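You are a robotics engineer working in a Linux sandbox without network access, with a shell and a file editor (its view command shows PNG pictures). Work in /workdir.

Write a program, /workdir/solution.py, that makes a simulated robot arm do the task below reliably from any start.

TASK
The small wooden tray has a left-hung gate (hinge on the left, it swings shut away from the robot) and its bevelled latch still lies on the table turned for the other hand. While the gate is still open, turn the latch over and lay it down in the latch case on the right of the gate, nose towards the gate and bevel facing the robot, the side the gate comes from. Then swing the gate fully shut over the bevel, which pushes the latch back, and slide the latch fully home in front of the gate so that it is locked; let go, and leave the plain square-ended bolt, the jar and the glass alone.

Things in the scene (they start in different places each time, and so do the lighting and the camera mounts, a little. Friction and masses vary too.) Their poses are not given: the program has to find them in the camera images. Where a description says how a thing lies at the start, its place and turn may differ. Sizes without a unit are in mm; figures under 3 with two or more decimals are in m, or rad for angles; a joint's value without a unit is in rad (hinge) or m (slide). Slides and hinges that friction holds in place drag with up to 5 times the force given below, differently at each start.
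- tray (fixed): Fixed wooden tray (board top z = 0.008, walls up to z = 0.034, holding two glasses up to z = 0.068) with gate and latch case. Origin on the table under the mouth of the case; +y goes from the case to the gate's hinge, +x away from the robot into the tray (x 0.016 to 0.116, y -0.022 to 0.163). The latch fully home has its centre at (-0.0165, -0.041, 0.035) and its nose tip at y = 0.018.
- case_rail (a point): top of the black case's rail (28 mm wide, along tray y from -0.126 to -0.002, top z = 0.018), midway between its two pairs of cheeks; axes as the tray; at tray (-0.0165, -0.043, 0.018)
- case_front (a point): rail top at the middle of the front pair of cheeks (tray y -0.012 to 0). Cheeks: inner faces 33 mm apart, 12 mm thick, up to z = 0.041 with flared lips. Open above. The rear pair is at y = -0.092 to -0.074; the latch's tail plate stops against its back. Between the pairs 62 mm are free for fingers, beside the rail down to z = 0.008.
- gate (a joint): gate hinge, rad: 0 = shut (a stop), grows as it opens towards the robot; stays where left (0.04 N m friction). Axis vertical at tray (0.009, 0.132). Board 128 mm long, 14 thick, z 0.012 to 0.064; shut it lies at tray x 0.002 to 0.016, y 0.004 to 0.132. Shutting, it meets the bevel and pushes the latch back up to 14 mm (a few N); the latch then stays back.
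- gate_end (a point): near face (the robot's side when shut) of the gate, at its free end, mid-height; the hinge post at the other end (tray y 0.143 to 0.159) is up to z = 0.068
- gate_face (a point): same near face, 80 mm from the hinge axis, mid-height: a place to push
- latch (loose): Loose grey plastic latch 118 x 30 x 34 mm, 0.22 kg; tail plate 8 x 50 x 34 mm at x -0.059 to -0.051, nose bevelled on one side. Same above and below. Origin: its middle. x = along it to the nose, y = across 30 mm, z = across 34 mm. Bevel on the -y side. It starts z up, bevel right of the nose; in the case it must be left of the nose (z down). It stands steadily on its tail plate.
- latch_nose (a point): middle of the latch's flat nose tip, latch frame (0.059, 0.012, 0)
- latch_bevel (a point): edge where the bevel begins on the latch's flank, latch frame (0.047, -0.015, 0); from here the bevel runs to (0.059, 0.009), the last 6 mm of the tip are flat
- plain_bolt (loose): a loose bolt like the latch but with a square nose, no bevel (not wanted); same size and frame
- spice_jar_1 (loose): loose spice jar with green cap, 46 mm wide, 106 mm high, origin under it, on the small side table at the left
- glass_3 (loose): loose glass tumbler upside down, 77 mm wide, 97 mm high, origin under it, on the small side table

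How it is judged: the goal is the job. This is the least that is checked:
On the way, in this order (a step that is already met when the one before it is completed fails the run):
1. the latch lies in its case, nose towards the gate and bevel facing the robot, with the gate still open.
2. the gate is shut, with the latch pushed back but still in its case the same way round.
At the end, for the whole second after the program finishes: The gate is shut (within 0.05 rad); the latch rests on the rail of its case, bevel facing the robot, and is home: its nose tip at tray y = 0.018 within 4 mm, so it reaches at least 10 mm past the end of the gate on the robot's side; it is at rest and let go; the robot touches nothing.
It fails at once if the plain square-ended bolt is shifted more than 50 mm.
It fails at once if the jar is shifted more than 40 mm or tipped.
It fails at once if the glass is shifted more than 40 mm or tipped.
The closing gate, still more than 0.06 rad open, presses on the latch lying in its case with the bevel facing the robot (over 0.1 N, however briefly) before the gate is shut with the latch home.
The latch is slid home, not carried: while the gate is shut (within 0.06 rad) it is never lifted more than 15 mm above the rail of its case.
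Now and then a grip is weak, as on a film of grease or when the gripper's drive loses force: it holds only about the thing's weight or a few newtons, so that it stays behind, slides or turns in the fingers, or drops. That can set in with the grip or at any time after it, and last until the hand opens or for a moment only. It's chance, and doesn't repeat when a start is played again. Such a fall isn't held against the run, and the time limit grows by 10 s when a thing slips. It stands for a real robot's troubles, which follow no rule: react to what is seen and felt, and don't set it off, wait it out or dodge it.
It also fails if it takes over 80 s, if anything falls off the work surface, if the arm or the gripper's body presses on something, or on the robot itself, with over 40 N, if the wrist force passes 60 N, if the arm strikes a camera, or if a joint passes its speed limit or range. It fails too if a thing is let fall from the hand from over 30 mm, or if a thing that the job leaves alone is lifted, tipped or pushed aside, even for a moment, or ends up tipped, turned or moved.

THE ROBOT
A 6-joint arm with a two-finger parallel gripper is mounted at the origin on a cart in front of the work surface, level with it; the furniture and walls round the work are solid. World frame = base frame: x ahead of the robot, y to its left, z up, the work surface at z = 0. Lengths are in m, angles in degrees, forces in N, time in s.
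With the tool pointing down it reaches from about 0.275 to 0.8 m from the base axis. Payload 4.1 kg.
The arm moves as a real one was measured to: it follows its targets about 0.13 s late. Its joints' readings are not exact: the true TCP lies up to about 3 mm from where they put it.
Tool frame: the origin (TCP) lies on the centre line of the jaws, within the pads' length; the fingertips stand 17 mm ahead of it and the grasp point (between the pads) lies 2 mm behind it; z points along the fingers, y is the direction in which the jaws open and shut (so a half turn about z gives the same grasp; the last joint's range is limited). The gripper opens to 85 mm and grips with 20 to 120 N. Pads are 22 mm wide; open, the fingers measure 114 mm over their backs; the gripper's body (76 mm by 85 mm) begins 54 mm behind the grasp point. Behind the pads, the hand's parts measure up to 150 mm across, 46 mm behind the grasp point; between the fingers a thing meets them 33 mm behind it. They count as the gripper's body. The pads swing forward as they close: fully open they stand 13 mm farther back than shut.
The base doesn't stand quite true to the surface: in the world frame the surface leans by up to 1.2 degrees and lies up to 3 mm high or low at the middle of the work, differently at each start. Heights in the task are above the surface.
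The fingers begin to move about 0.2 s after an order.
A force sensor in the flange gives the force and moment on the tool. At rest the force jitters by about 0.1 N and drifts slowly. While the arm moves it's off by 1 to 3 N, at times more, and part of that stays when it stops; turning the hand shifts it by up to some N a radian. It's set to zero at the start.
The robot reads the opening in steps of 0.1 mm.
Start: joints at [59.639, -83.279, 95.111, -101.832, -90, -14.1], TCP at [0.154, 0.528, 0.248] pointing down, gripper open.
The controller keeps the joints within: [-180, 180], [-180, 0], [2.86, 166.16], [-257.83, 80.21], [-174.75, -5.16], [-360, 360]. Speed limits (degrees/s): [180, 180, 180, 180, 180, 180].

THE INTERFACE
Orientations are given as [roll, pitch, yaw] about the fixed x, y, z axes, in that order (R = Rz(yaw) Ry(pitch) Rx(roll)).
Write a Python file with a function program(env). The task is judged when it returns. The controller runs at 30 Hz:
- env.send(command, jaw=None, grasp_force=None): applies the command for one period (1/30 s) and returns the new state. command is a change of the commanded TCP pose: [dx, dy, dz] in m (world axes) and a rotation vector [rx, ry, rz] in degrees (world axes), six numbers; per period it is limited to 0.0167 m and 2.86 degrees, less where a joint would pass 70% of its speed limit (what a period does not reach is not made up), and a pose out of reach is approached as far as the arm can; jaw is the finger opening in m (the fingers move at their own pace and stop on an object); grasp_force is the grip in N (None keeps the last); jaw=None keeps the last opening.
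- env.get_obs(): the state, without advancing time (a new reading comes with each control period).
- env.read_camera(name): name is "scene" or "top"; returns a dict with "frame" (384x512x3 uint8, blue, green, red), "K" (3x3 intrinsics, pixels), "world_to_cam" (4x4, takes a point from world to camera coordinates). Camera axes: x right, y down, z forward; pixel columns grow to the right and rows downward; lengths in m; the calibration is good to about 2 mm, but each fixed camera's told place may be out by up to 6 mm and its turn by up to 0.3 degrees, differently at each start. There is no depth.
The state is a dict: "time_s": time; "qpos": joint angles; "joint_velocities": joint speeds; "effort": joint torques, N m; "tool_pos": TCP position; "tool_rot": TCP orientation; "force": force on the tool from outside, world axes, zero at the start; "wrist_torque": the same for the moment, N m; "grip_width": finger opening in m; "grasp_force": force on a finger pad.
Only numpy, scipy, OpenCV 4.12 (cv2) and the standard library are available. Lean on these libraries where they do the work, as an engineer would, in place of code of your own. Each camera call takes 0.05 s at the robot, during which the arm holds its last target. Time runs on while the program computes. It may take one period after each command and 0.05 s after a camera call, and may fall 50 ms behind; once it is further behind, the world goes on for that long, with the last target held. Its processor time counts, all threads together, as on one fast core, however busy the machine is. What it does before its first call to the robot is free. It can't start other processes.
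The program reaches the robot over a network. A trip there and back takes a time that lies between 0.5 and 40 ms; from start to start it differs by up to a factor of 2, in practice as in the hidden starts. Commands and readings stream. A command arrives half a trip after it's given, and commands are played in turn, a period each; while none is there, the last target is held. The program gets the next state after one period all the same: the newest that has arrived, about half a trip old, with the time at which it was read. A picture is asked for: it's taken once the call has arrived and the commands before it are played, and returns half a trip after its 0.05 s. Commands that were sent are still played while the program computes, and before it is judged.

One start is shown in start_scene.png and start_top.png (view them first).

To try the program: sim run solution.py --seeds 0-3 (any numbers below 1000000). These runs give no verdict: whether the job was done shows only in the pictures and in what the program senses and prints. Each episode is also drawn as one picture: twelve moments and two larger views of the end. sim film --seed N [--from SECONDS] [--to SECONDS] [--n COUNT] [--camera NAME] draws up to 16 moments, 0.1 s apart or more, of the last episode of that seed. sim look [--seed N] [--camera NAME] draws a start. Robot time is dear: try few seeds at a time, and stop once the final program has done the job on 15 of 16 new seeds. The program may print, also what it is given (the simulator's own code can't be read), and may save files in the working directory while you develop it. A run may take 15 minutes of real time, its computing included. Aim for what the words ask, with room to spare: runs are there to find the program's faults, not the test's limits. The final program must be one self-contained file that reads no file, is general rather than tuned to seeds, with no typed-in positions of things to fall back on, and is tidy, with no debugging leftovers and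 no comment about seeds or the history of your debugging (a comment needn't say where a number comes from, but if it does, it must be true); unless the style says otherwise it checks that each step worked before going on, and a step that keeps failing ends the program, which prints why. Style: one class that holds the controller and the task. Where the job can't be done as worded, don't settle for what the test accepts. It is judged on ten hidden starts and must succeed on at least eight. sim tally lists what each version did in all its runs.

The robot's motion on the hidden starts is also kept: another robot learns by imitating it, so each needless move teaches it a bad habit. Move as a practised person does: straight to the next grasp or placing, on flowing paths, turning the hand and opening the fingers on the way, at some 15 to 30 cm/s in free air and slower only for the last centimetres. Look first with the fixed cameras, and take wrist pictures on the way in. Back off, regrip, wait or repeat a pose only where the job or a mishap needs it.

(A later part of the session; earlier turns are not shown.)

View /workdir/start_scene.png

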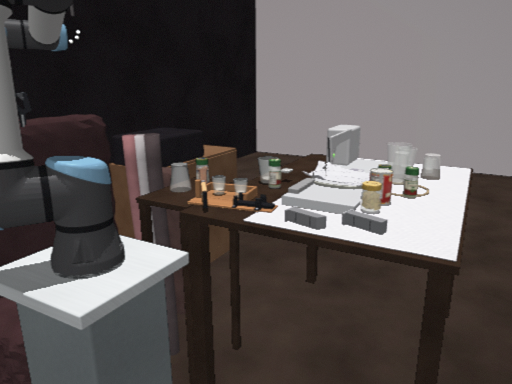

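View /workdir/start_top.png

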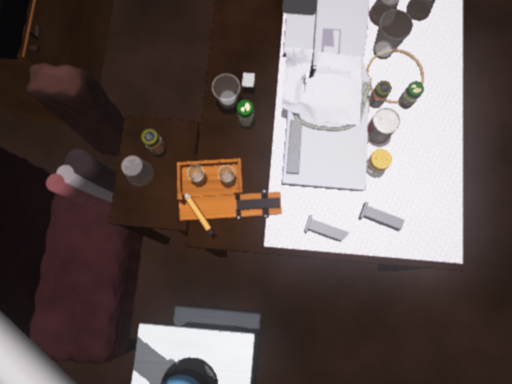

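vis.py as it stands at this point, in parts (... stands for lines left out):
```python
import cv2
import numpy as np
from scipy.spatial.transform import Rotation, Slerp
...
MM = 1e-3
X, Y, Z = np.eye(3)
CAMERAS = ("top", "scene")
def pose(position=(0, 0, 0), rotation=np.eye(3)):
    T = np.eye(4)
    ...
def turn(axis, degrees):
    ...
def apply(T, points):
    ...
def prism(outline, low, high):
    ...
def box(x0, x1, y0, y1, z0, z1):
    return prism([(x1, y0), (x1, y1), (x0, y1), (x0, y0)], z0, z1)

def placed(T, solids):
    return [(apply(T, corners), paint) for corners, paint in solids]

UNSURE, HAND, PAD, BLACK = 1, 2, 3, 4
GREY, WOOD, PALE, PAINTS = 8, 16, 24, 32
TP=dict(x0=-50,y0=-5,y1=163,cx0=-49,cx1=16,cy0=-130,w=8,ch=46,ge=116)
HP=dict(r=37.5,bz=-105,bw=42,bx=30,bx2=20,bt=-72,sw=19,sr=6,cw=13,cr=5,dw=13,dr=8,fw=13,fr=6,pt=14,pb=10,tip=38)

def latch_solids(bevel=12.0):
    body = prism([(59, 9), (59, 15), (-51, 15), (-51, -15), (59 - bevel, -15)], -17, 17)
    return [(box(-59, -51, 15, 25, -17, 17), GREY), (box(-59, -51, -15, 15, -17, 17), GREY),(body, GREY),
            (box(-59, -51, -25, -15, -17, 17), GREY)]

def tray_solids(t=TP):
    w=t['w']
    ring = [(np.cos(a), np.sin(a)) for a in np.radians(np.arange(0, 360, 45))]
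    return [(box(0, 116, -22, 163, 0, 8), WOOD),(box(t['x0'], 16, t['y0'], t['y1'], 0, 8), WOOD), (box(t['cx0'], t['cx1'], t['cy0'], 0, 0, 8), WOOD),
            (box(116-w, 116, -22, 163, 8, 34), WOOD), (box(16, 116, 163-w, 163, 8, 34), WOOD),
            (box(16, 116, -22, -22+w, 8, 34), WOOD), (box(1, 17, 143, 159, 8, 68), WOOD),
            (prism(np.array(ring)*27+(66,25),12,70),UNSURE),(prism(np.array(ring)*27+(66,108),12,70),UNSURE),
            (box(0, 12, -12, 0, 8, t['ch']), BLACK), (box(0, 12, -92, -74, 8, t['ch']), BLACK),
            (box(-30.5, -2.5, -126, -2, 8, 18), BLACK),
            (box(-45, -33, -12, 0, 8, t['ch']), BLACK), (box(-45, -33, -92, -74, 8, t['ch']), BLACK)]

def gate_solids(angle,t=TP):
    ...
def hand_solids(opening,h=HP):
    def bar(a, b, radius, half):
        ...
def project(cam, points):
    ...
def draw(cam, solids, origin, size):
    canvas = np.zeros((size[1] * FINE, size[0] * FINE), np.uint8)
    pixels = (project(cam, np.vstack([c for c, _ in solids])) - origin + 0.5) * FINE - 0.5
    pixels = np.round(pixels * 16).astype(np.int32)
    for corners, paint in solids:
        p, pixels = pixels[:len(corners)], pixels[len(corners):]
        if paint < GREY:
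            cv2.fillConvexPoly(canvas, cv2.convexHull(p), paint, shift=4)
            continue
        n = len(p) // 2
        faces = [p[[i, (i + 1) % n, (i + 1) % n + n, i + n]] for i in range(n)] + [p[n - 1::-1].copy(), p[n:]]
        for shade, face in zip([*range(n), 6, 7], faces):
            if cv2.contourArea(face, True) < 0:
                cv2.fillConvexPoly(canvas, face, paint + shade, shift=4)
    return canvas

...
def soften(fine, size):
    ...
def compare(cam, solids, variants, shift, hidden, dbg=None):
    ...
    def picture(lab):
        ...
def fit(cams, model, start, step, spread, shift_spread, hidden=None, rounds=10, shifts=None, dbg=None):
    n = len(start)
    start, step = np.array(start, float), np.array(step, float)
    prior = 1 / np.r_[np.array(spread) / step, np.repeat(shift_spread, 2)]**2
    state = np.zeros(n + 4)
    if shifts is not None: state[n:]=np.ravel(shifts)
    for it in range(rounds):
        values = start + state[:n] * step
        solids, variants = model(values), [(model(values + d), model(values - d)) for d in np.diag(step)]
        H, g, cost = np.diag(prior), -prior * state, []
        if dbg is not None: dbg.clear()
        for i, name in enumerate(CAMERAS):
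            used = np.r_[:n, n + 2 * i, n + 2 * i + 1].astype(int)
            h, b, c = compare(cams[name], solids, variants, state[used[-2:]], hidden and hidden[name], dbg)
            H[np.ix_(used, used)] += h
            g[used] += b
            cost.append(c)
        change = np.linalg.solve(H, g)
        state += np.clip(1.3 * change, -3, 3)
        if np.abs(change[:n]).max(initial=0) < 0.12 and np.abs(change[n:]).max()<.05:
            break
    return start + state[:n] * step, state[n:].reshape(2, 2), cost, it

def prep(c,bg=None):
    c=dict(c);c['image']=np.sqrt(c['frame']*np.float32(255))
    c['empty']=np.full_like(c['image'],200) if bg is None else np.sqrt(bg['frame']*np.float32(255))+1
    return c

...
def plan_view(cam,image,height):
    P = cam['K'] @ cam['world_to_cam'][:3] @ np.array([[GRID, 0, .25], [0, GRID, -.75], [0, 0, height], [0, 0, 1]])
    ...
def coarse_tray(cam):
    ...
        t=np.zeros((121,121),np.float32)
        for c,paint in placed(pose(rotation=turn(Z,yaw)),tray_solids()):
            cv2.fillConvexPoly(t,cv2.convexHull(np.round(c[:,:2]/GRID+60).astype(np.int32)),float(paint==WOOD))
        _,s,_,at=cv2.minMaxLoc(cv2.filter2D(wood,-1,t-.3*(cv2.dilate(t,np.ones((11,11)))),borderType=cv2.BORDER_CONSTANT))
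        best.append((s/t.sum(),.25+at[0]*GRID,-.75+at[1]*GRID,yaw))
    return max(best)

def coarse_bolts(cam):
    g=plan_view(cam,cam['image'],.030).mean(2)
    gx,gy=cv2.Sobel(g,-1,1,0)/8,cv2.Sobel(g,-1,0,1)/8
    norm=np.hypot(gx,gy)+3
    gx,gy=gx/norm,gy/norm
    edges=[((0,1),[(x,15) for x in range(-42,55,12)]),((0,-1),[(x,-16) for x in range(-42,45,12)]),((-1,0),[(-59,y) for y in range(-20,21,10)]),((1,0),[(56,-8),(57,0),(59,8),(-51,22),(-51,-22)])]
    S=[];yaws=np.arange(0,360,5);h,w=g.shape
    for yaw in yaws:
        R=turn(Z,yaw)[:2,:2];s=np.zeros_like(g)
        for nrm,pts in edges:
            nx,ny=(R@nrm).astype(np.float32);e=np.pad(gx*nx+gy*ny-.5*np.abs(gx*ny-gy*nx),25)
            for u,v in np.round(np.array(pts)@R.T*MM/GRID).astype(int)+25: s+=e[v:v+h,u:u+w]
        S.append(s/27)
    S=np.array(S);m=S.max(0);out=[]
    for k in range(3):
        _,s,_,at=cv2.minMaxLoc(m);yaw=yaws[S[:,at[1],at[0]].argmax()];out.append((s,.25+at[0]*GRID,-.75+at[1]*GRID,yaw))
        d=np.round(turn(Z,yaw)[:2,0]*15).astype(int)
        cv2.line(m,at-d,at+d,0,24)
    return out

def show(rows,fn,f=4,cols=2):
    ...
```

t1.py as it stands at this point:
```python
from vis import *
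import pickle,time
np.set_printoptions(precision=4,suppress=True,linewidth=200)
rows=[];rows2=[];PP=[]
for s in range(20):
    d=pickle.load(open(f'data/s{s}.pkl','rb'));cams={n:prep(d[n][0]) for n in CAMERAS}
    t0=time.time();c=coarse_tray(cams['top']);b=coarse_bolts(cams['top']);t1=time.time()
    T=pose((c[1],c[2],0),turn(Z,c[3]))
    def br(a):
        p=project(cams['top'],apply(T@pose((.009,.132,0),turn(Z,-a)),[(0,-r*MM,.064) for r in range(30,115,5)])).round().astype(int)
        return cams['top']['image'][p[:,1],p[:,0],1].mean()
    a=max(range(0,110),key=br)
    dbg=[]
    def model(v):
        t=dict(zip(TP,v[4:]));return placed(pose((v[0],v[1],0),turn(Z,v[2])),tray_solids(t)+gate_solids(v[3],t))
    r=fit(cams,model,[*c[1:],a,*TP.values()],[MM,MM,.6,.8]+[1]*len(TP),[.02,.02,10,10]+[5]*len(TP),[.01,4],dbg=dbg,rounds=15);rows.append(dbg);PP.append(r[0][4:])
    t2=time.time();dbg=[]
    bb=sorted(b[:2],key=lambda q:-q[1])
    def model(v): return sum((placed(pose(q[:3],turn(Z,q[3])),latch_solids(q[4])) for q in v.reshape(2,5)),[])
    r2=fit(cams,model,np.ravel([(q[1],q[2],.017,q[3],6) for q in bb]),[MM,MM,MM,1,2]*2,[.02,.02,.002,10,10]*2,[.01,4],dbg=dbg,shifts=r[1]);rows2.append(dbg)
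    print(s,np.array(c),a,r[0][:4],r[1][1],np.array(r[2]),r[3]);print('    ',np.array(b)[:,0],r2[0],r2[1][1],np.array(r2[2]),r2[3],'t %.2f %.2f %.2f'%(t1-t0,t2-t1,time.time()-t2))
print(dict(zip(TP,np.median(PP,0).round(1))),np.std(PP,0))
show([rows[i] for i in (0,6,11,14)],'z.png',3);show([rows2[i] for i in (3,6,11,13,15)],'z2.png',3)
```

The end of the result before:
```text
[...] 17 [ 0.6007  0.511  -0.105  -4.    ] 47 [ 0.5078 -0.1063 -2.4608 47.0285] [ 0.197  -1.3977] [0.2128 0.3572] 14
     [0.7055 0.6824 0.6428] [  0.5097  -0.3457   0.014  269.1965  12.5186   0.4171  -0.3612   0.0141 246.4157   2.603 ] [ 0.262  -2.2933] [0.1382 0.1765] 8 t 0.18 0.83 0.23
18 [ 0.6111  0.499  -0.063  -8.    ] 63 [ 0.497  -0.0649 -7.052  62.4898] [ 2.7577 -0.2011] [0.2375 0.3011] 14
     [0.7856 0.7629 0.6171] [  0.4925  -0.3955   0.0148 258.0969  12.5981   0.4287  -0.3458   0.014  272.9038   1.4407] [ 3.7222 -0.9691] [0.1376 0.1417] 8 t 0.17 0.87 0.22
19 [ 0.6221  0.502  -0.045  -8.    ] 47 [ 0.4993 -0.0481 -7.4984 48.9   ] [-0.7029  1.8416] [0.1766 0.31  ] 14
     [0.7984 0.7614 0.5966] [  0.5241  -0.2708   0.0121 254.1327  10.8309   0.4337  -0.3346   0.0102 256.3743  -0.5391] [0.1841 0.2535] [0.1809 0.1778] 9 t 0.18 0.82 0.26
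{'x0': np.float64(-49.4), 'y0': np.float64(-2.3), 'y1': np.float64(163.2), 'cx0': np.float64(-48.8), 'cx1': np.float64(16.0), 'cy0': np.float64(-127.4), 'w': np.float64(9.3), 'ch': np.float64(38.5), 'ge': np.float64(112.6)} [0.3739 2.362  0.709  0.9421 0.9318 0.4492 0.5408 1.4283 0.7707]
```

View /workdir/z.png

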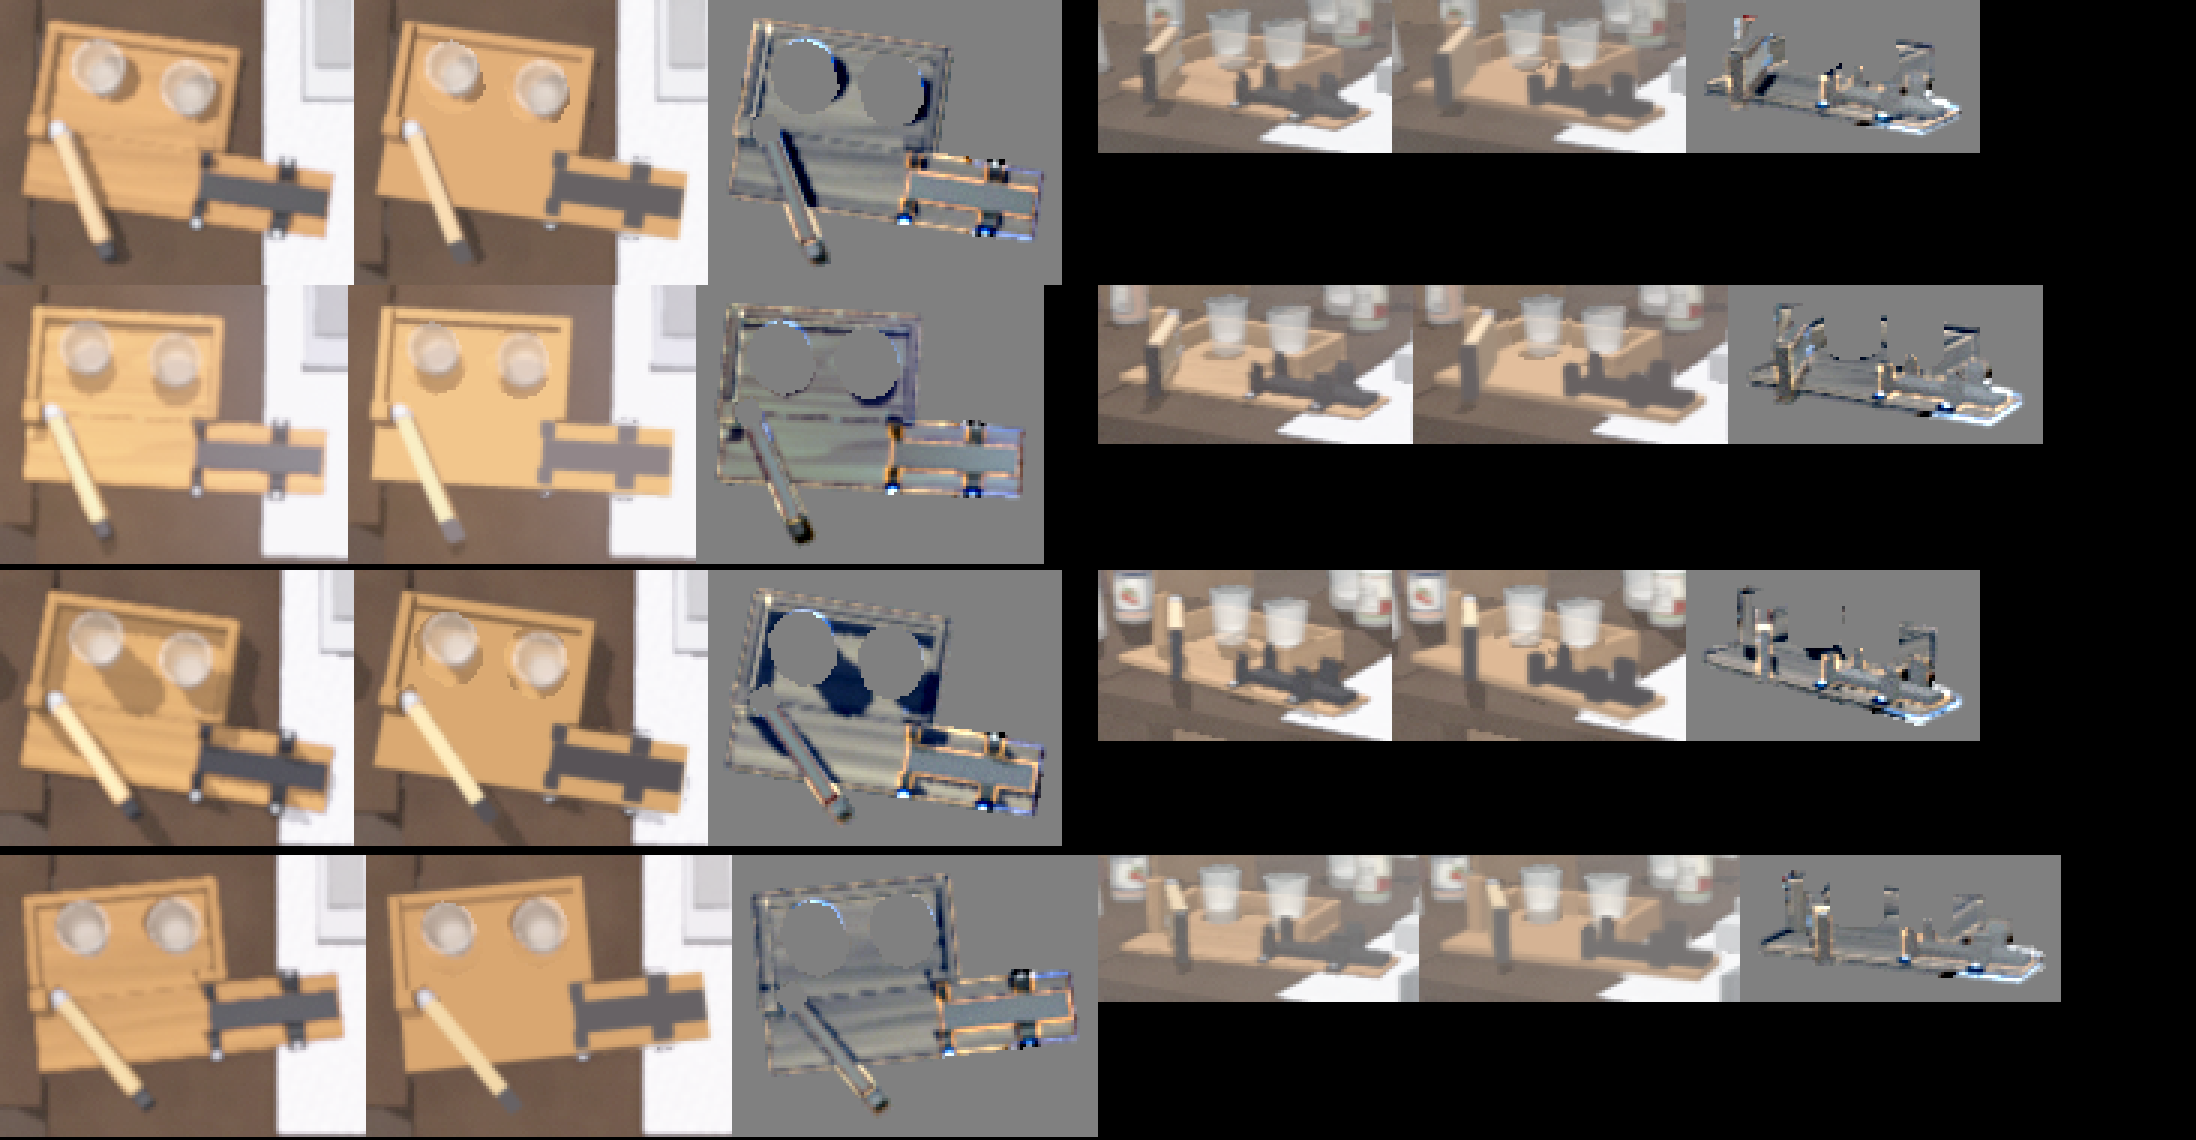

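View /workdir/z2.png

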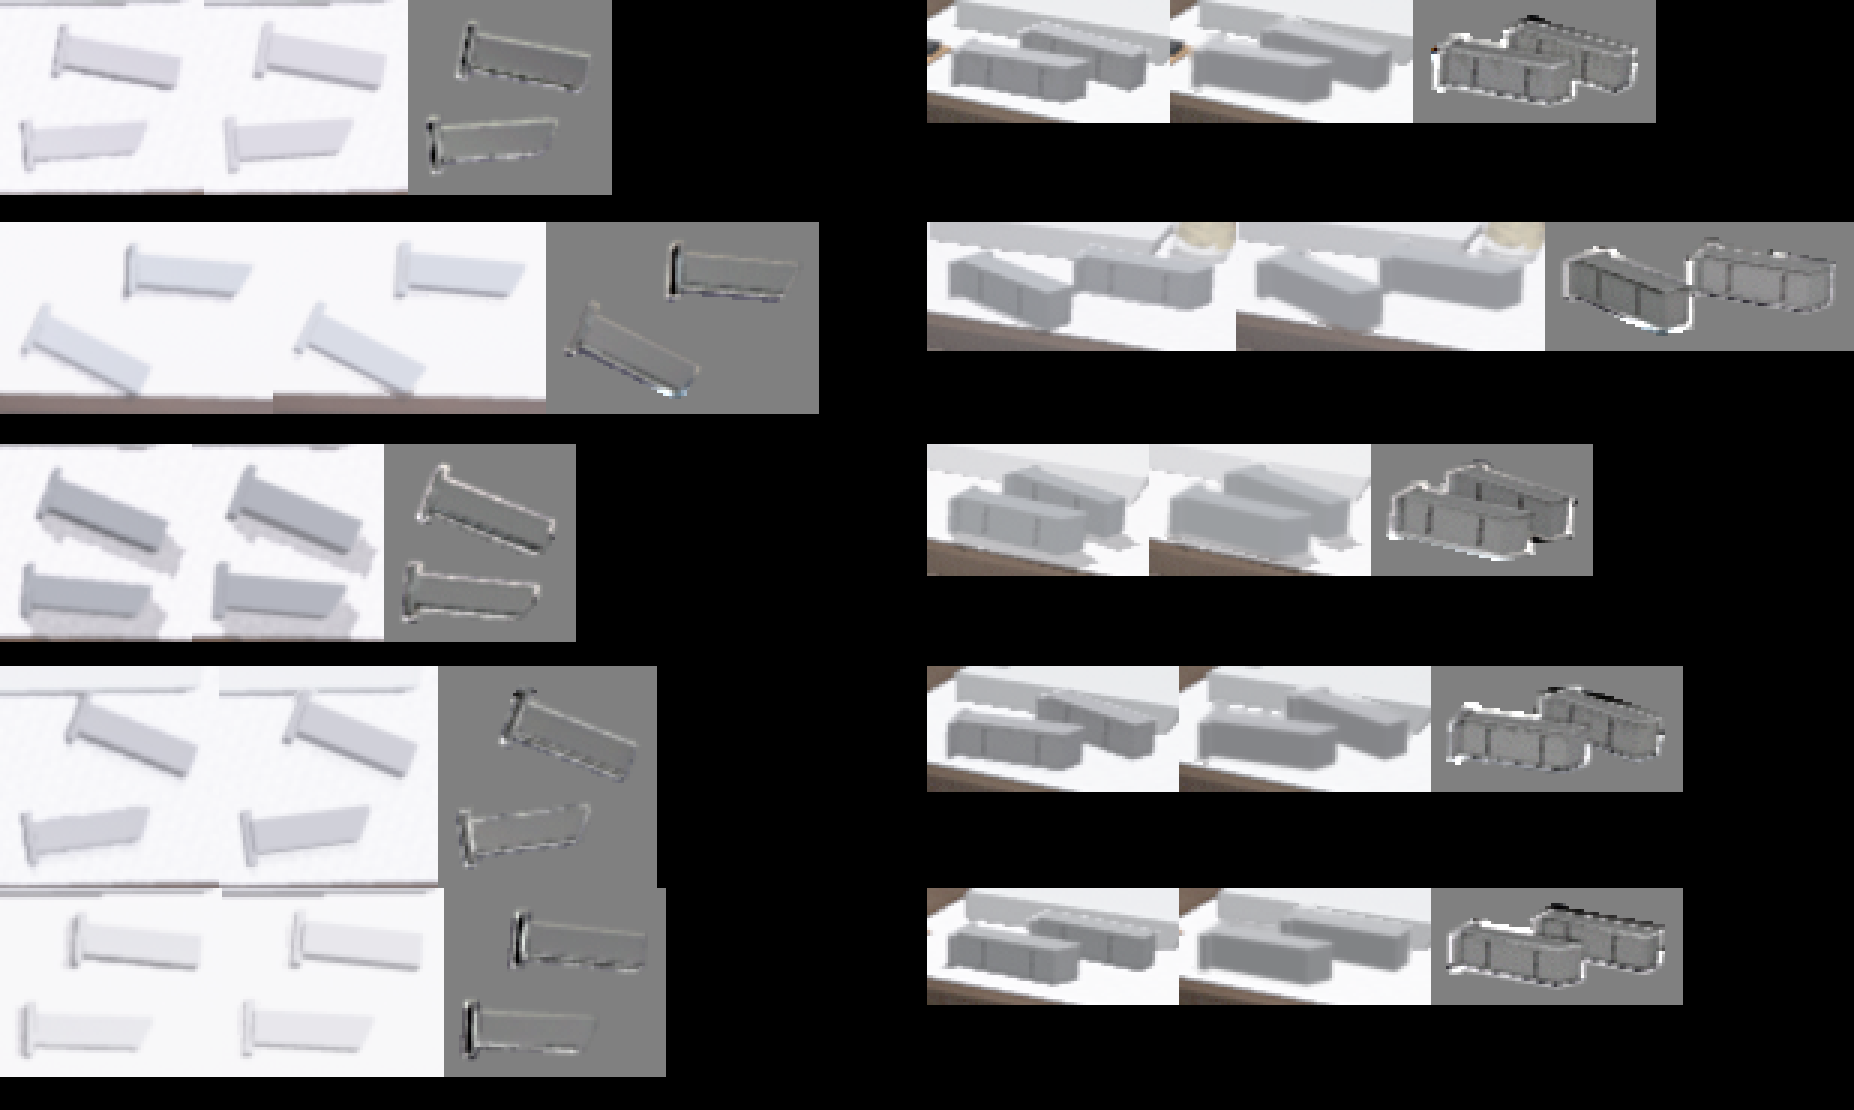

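```bash
cd /workdir; python3 - <<'E'
s=open('vis.py').read()
a=s.index('def latch_solids');b=s.index('def tray_solids')
s=s[:a]+'''def latch_solids(T, eye, bevel=12.0, sunk=0):
    body = prism([(59, 9), (59, 15), (-52, 15), (-52, -15), (59 - bevel, -15)], -17+sunk, 17)
    solids = [(box(-59, -51, -25, 25, -17+sunk, 17), GREY), (body, GREY)]
    return placed(T, solids if (eye - T[:3, 3]) @ T[:3, 0] > -0.051 else solids[::-1])

'''+s[b:]
s=s.replace('''    pixels = np.round(pixels * 16).astype(np.int32)
''','').replace('''        if paint < GREY:''','''        p = (16 * p - 7 * np.sign(p - p.sum(0) / len(p))).astype(np.int32)
        if paint < GREY:''')
s=s.replace('''        solids, variants = model(values), [(model(values + d), model(values - d)) for d in np.diag(step)]
''','').replace('''            used = np''','''            eye=cams[name]['eye']
            solids, variants = model(values,eye), [(model(values + d,eye), model(values - d,eye)) for d in np.diag(step)]
            used = np''')
s=s.replace("np.sqrt(c['frame']*np.float32(255))","c['frame'].astype('f4');c['eye']=np.linalg.inv(c['world_to_cam'])[:3,3]").replace("np.sqrt(bg['frame']*np.float32(255))+1","bg['frame'].astype('f4')+5")
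s=s.replace("def coarse_bolts(cam):","def coarse_bolts(cam,T):").replace("out=[]\n","out=[]\n    cv2.fillConvexPoly(m,((apply(T,box(-130,150,-150,250,0,0))[:4,:2]-(.25,-.75))/GRID).astype(np.int32),0)\n")
s=s.replace("ch=46,ge=116","ch=42,ge=113,zb=0,ct=12").replace("t['cy0'], 0, 0, 8","t['cy0'], 0, t['zb'], 8").replace("box(0, 12,","box(0, t['ct'],").replace("box(-45, -33","box(-33-t['ct'], -33")
open('vis.py','w').write(s)
s=open('t1.py').read()
s=s.replace("b=coarse_bolts(cams['top'])","b=coarse_bolts(cams['top'],pose((c[1],c[2],0),turn(Z,c[3])))").replace("def model(v)","def model(v,eye)").replace("placed(pose(q[:3],turn(Z,q[3])),latch_solids(q[4])) for q in v.","latch_solids(pose(q[:3],turn(Z,q[3])),eye,q[4],v[10]) for q in v[:10].")
s=s.replace("np.ravel([(q[1],q[2],.017,q[3],6) for q in bb])","np.r_[np.ravel([(q[1],q[2],.017,q[3],6) for q in bb]),0]").replace("1,2]*2","1,2]*2+[1]").replace("10,10]*2","10,10]*2+[4]")
open('t1.py','w').write(s)
E
cat > t2.py <<'E'
from vis import *
import vis,pickle,time
np.set_printoptions(precision=2,suppress=True,linewidth=200)
rows=[];D=[]
for s,f in enumerate(('1336424','1393534')):
    d=pickle.load(open(f'data/s{s}.pkl','rb'));S,_=pickle.load(open(f'data/hover_{f}.pkl','rb'))
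    for sh in S[1:7]:
        o=sh['obs'];D.append((s,{n:prep(sh[n],d[n][0]) for n in CAMERAS},pose(o['tool_pos'],Rotation.from_euler('xyz',o['tool_rot'],degrees=True).as_matrix()),o['grip_width']))
def mk(T,w,v,eye):
    a,b=hand_solids(w,dict(zip(HP,v)));body=b[6:];b=b[:6]
    if (eye-T[:3,3])@T[:3,1]>0:a,b=b,a
    return placed(T,a[::-1]+b+body)
v=np.array(list(HP.values()),float);v0=v.copy();n=len(v);sh=np.zeros((2,2,2))
for s in (0,1):
    _,c,T,w=D[s*6+2];sh[s]=fit(c,lambda _,e:mk(T,w,v,e),[],[],[],[4,4],rounds=20)[1]
for it in range(14):
    H=np.diag([1/4]*n+[.01]*8);g=np.r_[(v0-v)/4,np.zeros(8)];rows=[]
    for s,c,T,w in D:
        dbg=[]
        for i,nm in enumerate(CAMERAS):
            e=c[nm]['eye'];u=np.r_[:n,n+4*s+2*i,n+4*s+2*i+1]
            h,b,_=compare(c[nm],mk(T,w,v,e),[(mk(T,w,v+d,e),mk(T,w,v-d,e)) for d in np.eye(n)],sh[s,i],None,dbg)
            H[np.ix_(u,u)]+=h;g[u]+=b
        rows.append(dbg)
    x=np.linalg.solve(H,g);v+=x[:n];sh+=x[n:].reshape(2,2,2)
print({k:round(float(x),1) for k,x in zip(HP,v)},sh)
for s,c,T,w in D:
    t=time.time();r=fit(c,lambda _,e:mk(T,w,v,e),[],[],[],[4,4],rounds=20);print(s,r[1].ravel(),np.array(r[2]),r[3],time.time()-t)
show(rows[6:],'z3.png',3)
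E
export OPENBLAS_NUM_THREADS=1; python3 t1.py; python3 t2.py
```

View /workdir/z.png

View /workdir/z3.png

```text
0 [ 0.6    0.511 -0.102 -8.   ] 61 [ 0.5099 -0.1014 -8.49   59.6302] [ 0.5374 -1.002 ] [0.3473 0.3766] 11
     [0.8244 0.7963 0.525 ] [  0.4989  -0.4947   0.0096 267.7673   1.0992   0.4451  -0.3769   0.0117 252.0384  12.9825   0.242 ] [ 0.4405 -2.9154] [0.232  0.3037] 9 t 0.20 0.92 0.28
1 [ 0.6139  0.496  -0.045   8.    ] 48 [ 0.4959 -0.0464  7.5925 48.5969] [ 3.1413 -0.4336] [0.2818 0.3629] 14
     [0.7587 0.754  0.5219] [  0.4647  -0.2789   0.0222 264.4091  13.9375   0.4324  -0.4226   0.0223 265.8251   1.8596  -1.2109] [4.5818 0.1702] [0.3402 0.3281] 9 t 0.17 1.11 0.29
2 [ 0.6003  0.496  -0.096  -8.    ] 55 [ 0.4954 -0.0983 -7.0572 55.2252] [-2.1195  0.5793] [0.6337 0.6253] 14
     [0.6824 0.5931 0.5602] [  0.4918  -0.3212   0.015  263.8301  -2.3732   0.4549  -0.5283   0.0108 258.6078  -4.1025   0.3225] [-2.3961  0.2649] [0.3398 0.2873] 9 t 0.17 1.08 0.33
3 [ 0.636  0.484 -0.108  0.   ] 46 [ 0.4828 -0.1085  1.5811 45.4415] [-2.374   1.2868] [0.229  0.3615] 9
     [0.7635 0.7629 0.5368] [  0.5126  -0.3718   0.0153 257.8329   0.6354   0.4363  -0.3395   0.014  273.6334  14.1833   0.0856] [-2.927  -0.4807] [0.1914 0.2813] 9 t 0.17 0.75 0.25
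4 [ 0.6157  0.514  -0.081  -8.    ] 54 [ 0.512  -0.0832 -7.417  54.8879] [-0.0231 -0.9357] [0.271  0.3559] 14
     [0.8097 0.8017 0.5499] [  0.5121  -0.3342   0.016  257.5769   0.4029   0.4384  -0.3435   0.0179 266.4066  12.8508   0.3426] [ 0.1677 -2.8377] [0.1371 0.3898] 9 t 0.16 1.15 0.23
5 [ 0.6153  0.511  -0.063  -4.    ] 42 [ 0.511  -0.0642 -4.057  43.6928] [-0.5812  0.1201] [0.2773 0.3381] 14
     [0.7528 0.7423 0.5551] [  0.5227  -0.3492   0.0166 257.427   -1.0396   0.4225  -0.3642   0.0165 244.4748  11.3221   0.2661] [0.153  0.1216] [0.2796 0.3297] 9 t 0.17 1.10 0.25
6 [ 0.6056  0.505  -0.096  -4.    ] 61 [ 0.503  -0.0976 -1.9574 62.7231] [-1.46   -2.4835] [0.2836 0.3191] 11
     [0.7807 0.7207 0.543 ] [  0.5061  -0.4492   0.02   265.6985  12.5659   0.4282  -0.3535   0.0209 244.1169   6.9294  -1.5127] [-2.3715 -2.8644] [0.1661 0.3097] 9 t 0.16 0.91 0.28
7 [ 0.6154  0.508  -0.057  -4.    ] 50 [ 0.5069 -0.0568 -4.689  48.9049] [-0.2338  0.405 ] [0.2482 0.338 ] 13
     [0.8152 0.8025 0.542 ] [  0.515   -0.322    0.0146 275.7569  12.9143   0.4334  -0.3899   0.0118 251.449   -0.2266  -0.1009] [-0.2252 -0.1519] [0.2362 0.3051] 9 t 0.15 1.03 0.26
8 [ 0.6147  0.493  -0.051   4.    ] 60 [ 0.4927 -0.0532  5.066  60.4431] [ 0.2509 -0.9447] [0.325  0.2328] 6
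     [0.7922 0.742  0.5611] [  0.5167  -0.378    0.0201 249.8084   0.4568   0.4228  -0.3666   0.0204 247.0819  17.8261  -0.1631] [-0.2409 -1.9505] [0.1745 0.3075] 9 t 0.17 0.55 0.25
9 [ 0.6077  0.523  -0.096   4.    ] 56 [ 0.5218 -0.0978  4.6204 57.2629] [-1.7814 -0.2562] [0.4096 0.3725] 5
     [0.7637 0.733  0.4872] [  0.4858  -0.4104   0.019  230.6939   7.4811   0.4373  -0.3363   0.0189 244.4909   2.4086  -3.0167] [-1.132  -1.6757] [0.309  0.3781] 9 t 0.17 0.44 0.27
10 [ 0.6138  0.52   -0.102  -8.    ] 52 [ 0.5183 -0.103  -6.3005 52.5329] [ 0.6745 -2.4346] [0.2543 0.3253] 14
     [0.7839 0.7432 0.4898] [  0.5121  -0.3352   0.015  263.0996  -1.6391   0.4298  -0.3601   0.0162 259.6277  10.5391  -0.1347] [ 1.4245 -3.4862] [0.2166 0.1699] 9 t 0.17 1.13 0.24
11 [ 0.5957  0.478  -0.084  -8.    ] 46 [ 0.4759 -0.0865 -8.0044 46.2193] [0.3284 2.059 ] [0.5617 0.4382] 14
     [0.8236 0.8021 0.5492] [  0.496   -0.382    0.0123 248.7986  -0.3862   0.4182  -0.365    0.011  265.4518  10.6643  -5.7881] [ 0.1965 -1.3559] [0.2565 0.4503] 9 t 0.17 1.15 0.22
12 [ 0.6088  0.493  -0.048  -8.    ] 51 [ 0.49   -0.0499 -5.6175 50.0833] [1.3754 0.6854] [0.2349 0.3262] 14
     [0.7701 0.6996 0.5574] [  0.5     -0.4243   0.0175 275.4466  11.4246   0.4211  -0.3446   0.0155 247.1606  -0.535    8.3445] [1.9885 1.0107] [0.252 0.545] 9 t 0.16 1.11 0.27
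13 [ 0.6237  0.52   -0.057  -4.    ] 44 [ 0.5192 -0.0582 -4.252  44.5408] [-0.5712 -0.4192] [0.2313 0.3006] 14
     [0.7701 0.7304 0.5199] [  0.5299  -0.3716   0.0116 246.465   -1.2026   0.4419  -0.3255   0.013  276.6249  11.8974  -0.9233] [-0.2386 -2.9921] [0.1408 0.2916] 9 t 0.17 1.10 0.26
14 [ 0.6053  0.514  -0.084   4.    ] 56 [ 0.5109 -0.088   6.7242 56.3771] [ 0.3446 -0.7716] [0.2386 0.2368] 10
     [0.8026 0.5202 0.4934] [  0.4973  -0.3579   0.0187 252.913    9.9341   0.4261  -0.3368   0.0183 264.8472  -0.7535   0.4224] [ 0.6656 -1.4857] [0.3067 0.2169] 9 t 0.16 0.86 0.24
15 [ 0.601  0.508 -0.057 -8.   ] 52 [ 0.506  -0.0596 -7.9093 53.7275] [2.6499 0.4563] [0.2937 0.431 ] 11
     [0.7047 0.6939 0.5768] [  0.5173  -0.3577   0.0164 263.0031   0.0165   0.4364  -0.3096   0.0172 266.6659  11.6573  -0.155 ] [3.4532 1.2865] [0.1705 0.3577] 9 t 0.17 0.91 0.25
16 [ 0.6153  0.502  -0.093  -4.    ] 55 [ 0.4997 -0.0941 -2.6229 55.45  ] [-0.2394 -0.931 ] [0.3461 0.4113] 7
     [0.7478 0.6041 0.5505] [  0.5192  -0.3837   0.02   245.4704  11.355    0.4153  -0.3423   0.0208 249.1087   2.4639  -1.5233] [-1.6266 -2.0619] [0.275  0.4605] 9 t 0.15 0.58 0.27
17 [ 0.6007  0.511  -0.105  -4.    ] 47 [ 0.5078 -0.1062 -2.4592 46.8839] [ 0.2438 -1.1266] [0.2789 0.3586] 9
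     [0.7673 0.7358 0.455 ] [  0.5091  -0.3444   0.0159 269.2704  11.3481   0.4168  -0.3604   0.0157 246.3757   0.5135  -1.2996] [ 0.8004 -1.864 ] [0.3013 0.256 ] 9 t 0.17 0.72 0.24
18 [ 0.6111  0.499  -0.063  -8.    ] 63 [ 0.4968 -0.065  -7.0345 62.404 ] [ 2.7714 -0.0296] [0.2989 0.3407] 10
     [0.8307 0.8223 0.5397] [  0.4921  -0.396    0.0143 258.3053  12.4995   0.4284  -0.3457   0.0135 272.8574   1.1156  -0.2806] [ 3.6473 -1.2129] [0.2069 0.2201] 9 t 0.16 0.80 0.25
19 [ 0.6221  0.502  -0.045  -8.    ] 47 [ 0.4991 -0.0483 -7.4552 48.9295] [-0.644   1.8991] [0.2386 0.3543] 11
     [0.8422 0.812  0.5289] [  0.5231  -0.2707   0.0152 254.4552  10.6548   0.4328  -0.3345   0.0128 256.5483  -0.9622   0.1111] [0.2731 1.2013] [0.2857 0.2337] 9 t 0.15 0.84 0.25
{'x0': np.float64(-49.3), 'y0': np.float64(0.1), 'y1': np.float64(163.4), 'cx0': np.float64(-49.1), 'cx1': np.float64(15.8), 'cy0': np.float64(-128.5), 'w': np.float64(9.4), 'ch': np.float64(39.6), 'ge': np.float64(111.6), 'zb': np.float64(2.6), 'ct': np.float64(14.6)} [0.4081 1.6402 0.6435 0.5317 0.6907 0.3654 0.5722 1.1917 0.7519 1.2937 0.4838]
{'r': 36.8, 'bz': -111.0, 'bw': 40.4, 'bx': 17.7, 'bx2': 11.0, 'bt': -63.3, 'sw': 13.5, 'sr': 5.7, 'cw': 12.5, 'cr': 4.9, 'dw': 2.7, 'dr': 5.6, 'fw': 6.3, 'fr': 6.2, 'pt': 11.7, 'pb': 10.0, 'tip': 31.4} [[[ 0.82  0.16]
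  [ 3.12 -0.08]]

 [[-1.96  2.33]
  [ 1.63  0.4 ]]]
0 [ 0.86 -0.23  2.67 -0.31] [0.64 0.46] 6 0.05382084846496582
0 [0.9  0.27 2.4  0.4 ] [0.54 0.45] 7 0.0682821273803711
0 [0.43 0.49 2.98 0.39] [0.56 0.55] 6 0.05787014961242676
0 [ 0.87 -0.12  3.   -0.3 ] [0.55 0.5 ] 6 0.05366063117980957
0 [ 0.88 -0.66  1.81 -0.44] [0.56 0.37] 9 0.07480764389038086
0 [ 0.43 -1.86  2.03 -1.49] [0.51 0.22] 5 0.04208707809448242
1 [-1.46  2.18  1.47  0.3 ] [0.58 0.54] 6 0.05838465690612793
1 [-1.94  2.58  0.79  0.74] [0.5 0.6] 7 0.07319045066833496
1 [-2.28  2.59  1.39  0.96] [0.5  0.68] 10 0.09623241424560547
1 [-1.82  2.1   1.76  0.32] [0.51 0.61] 8 0.07655882835388184
1 [-2.1   1.73  0.65  0.04] [0.56 0.63] 7 0.06804561614990234
1 [-1.6   1.31  1.59  0.12] [0.44 0.41] 9 0.07863235473632812
```

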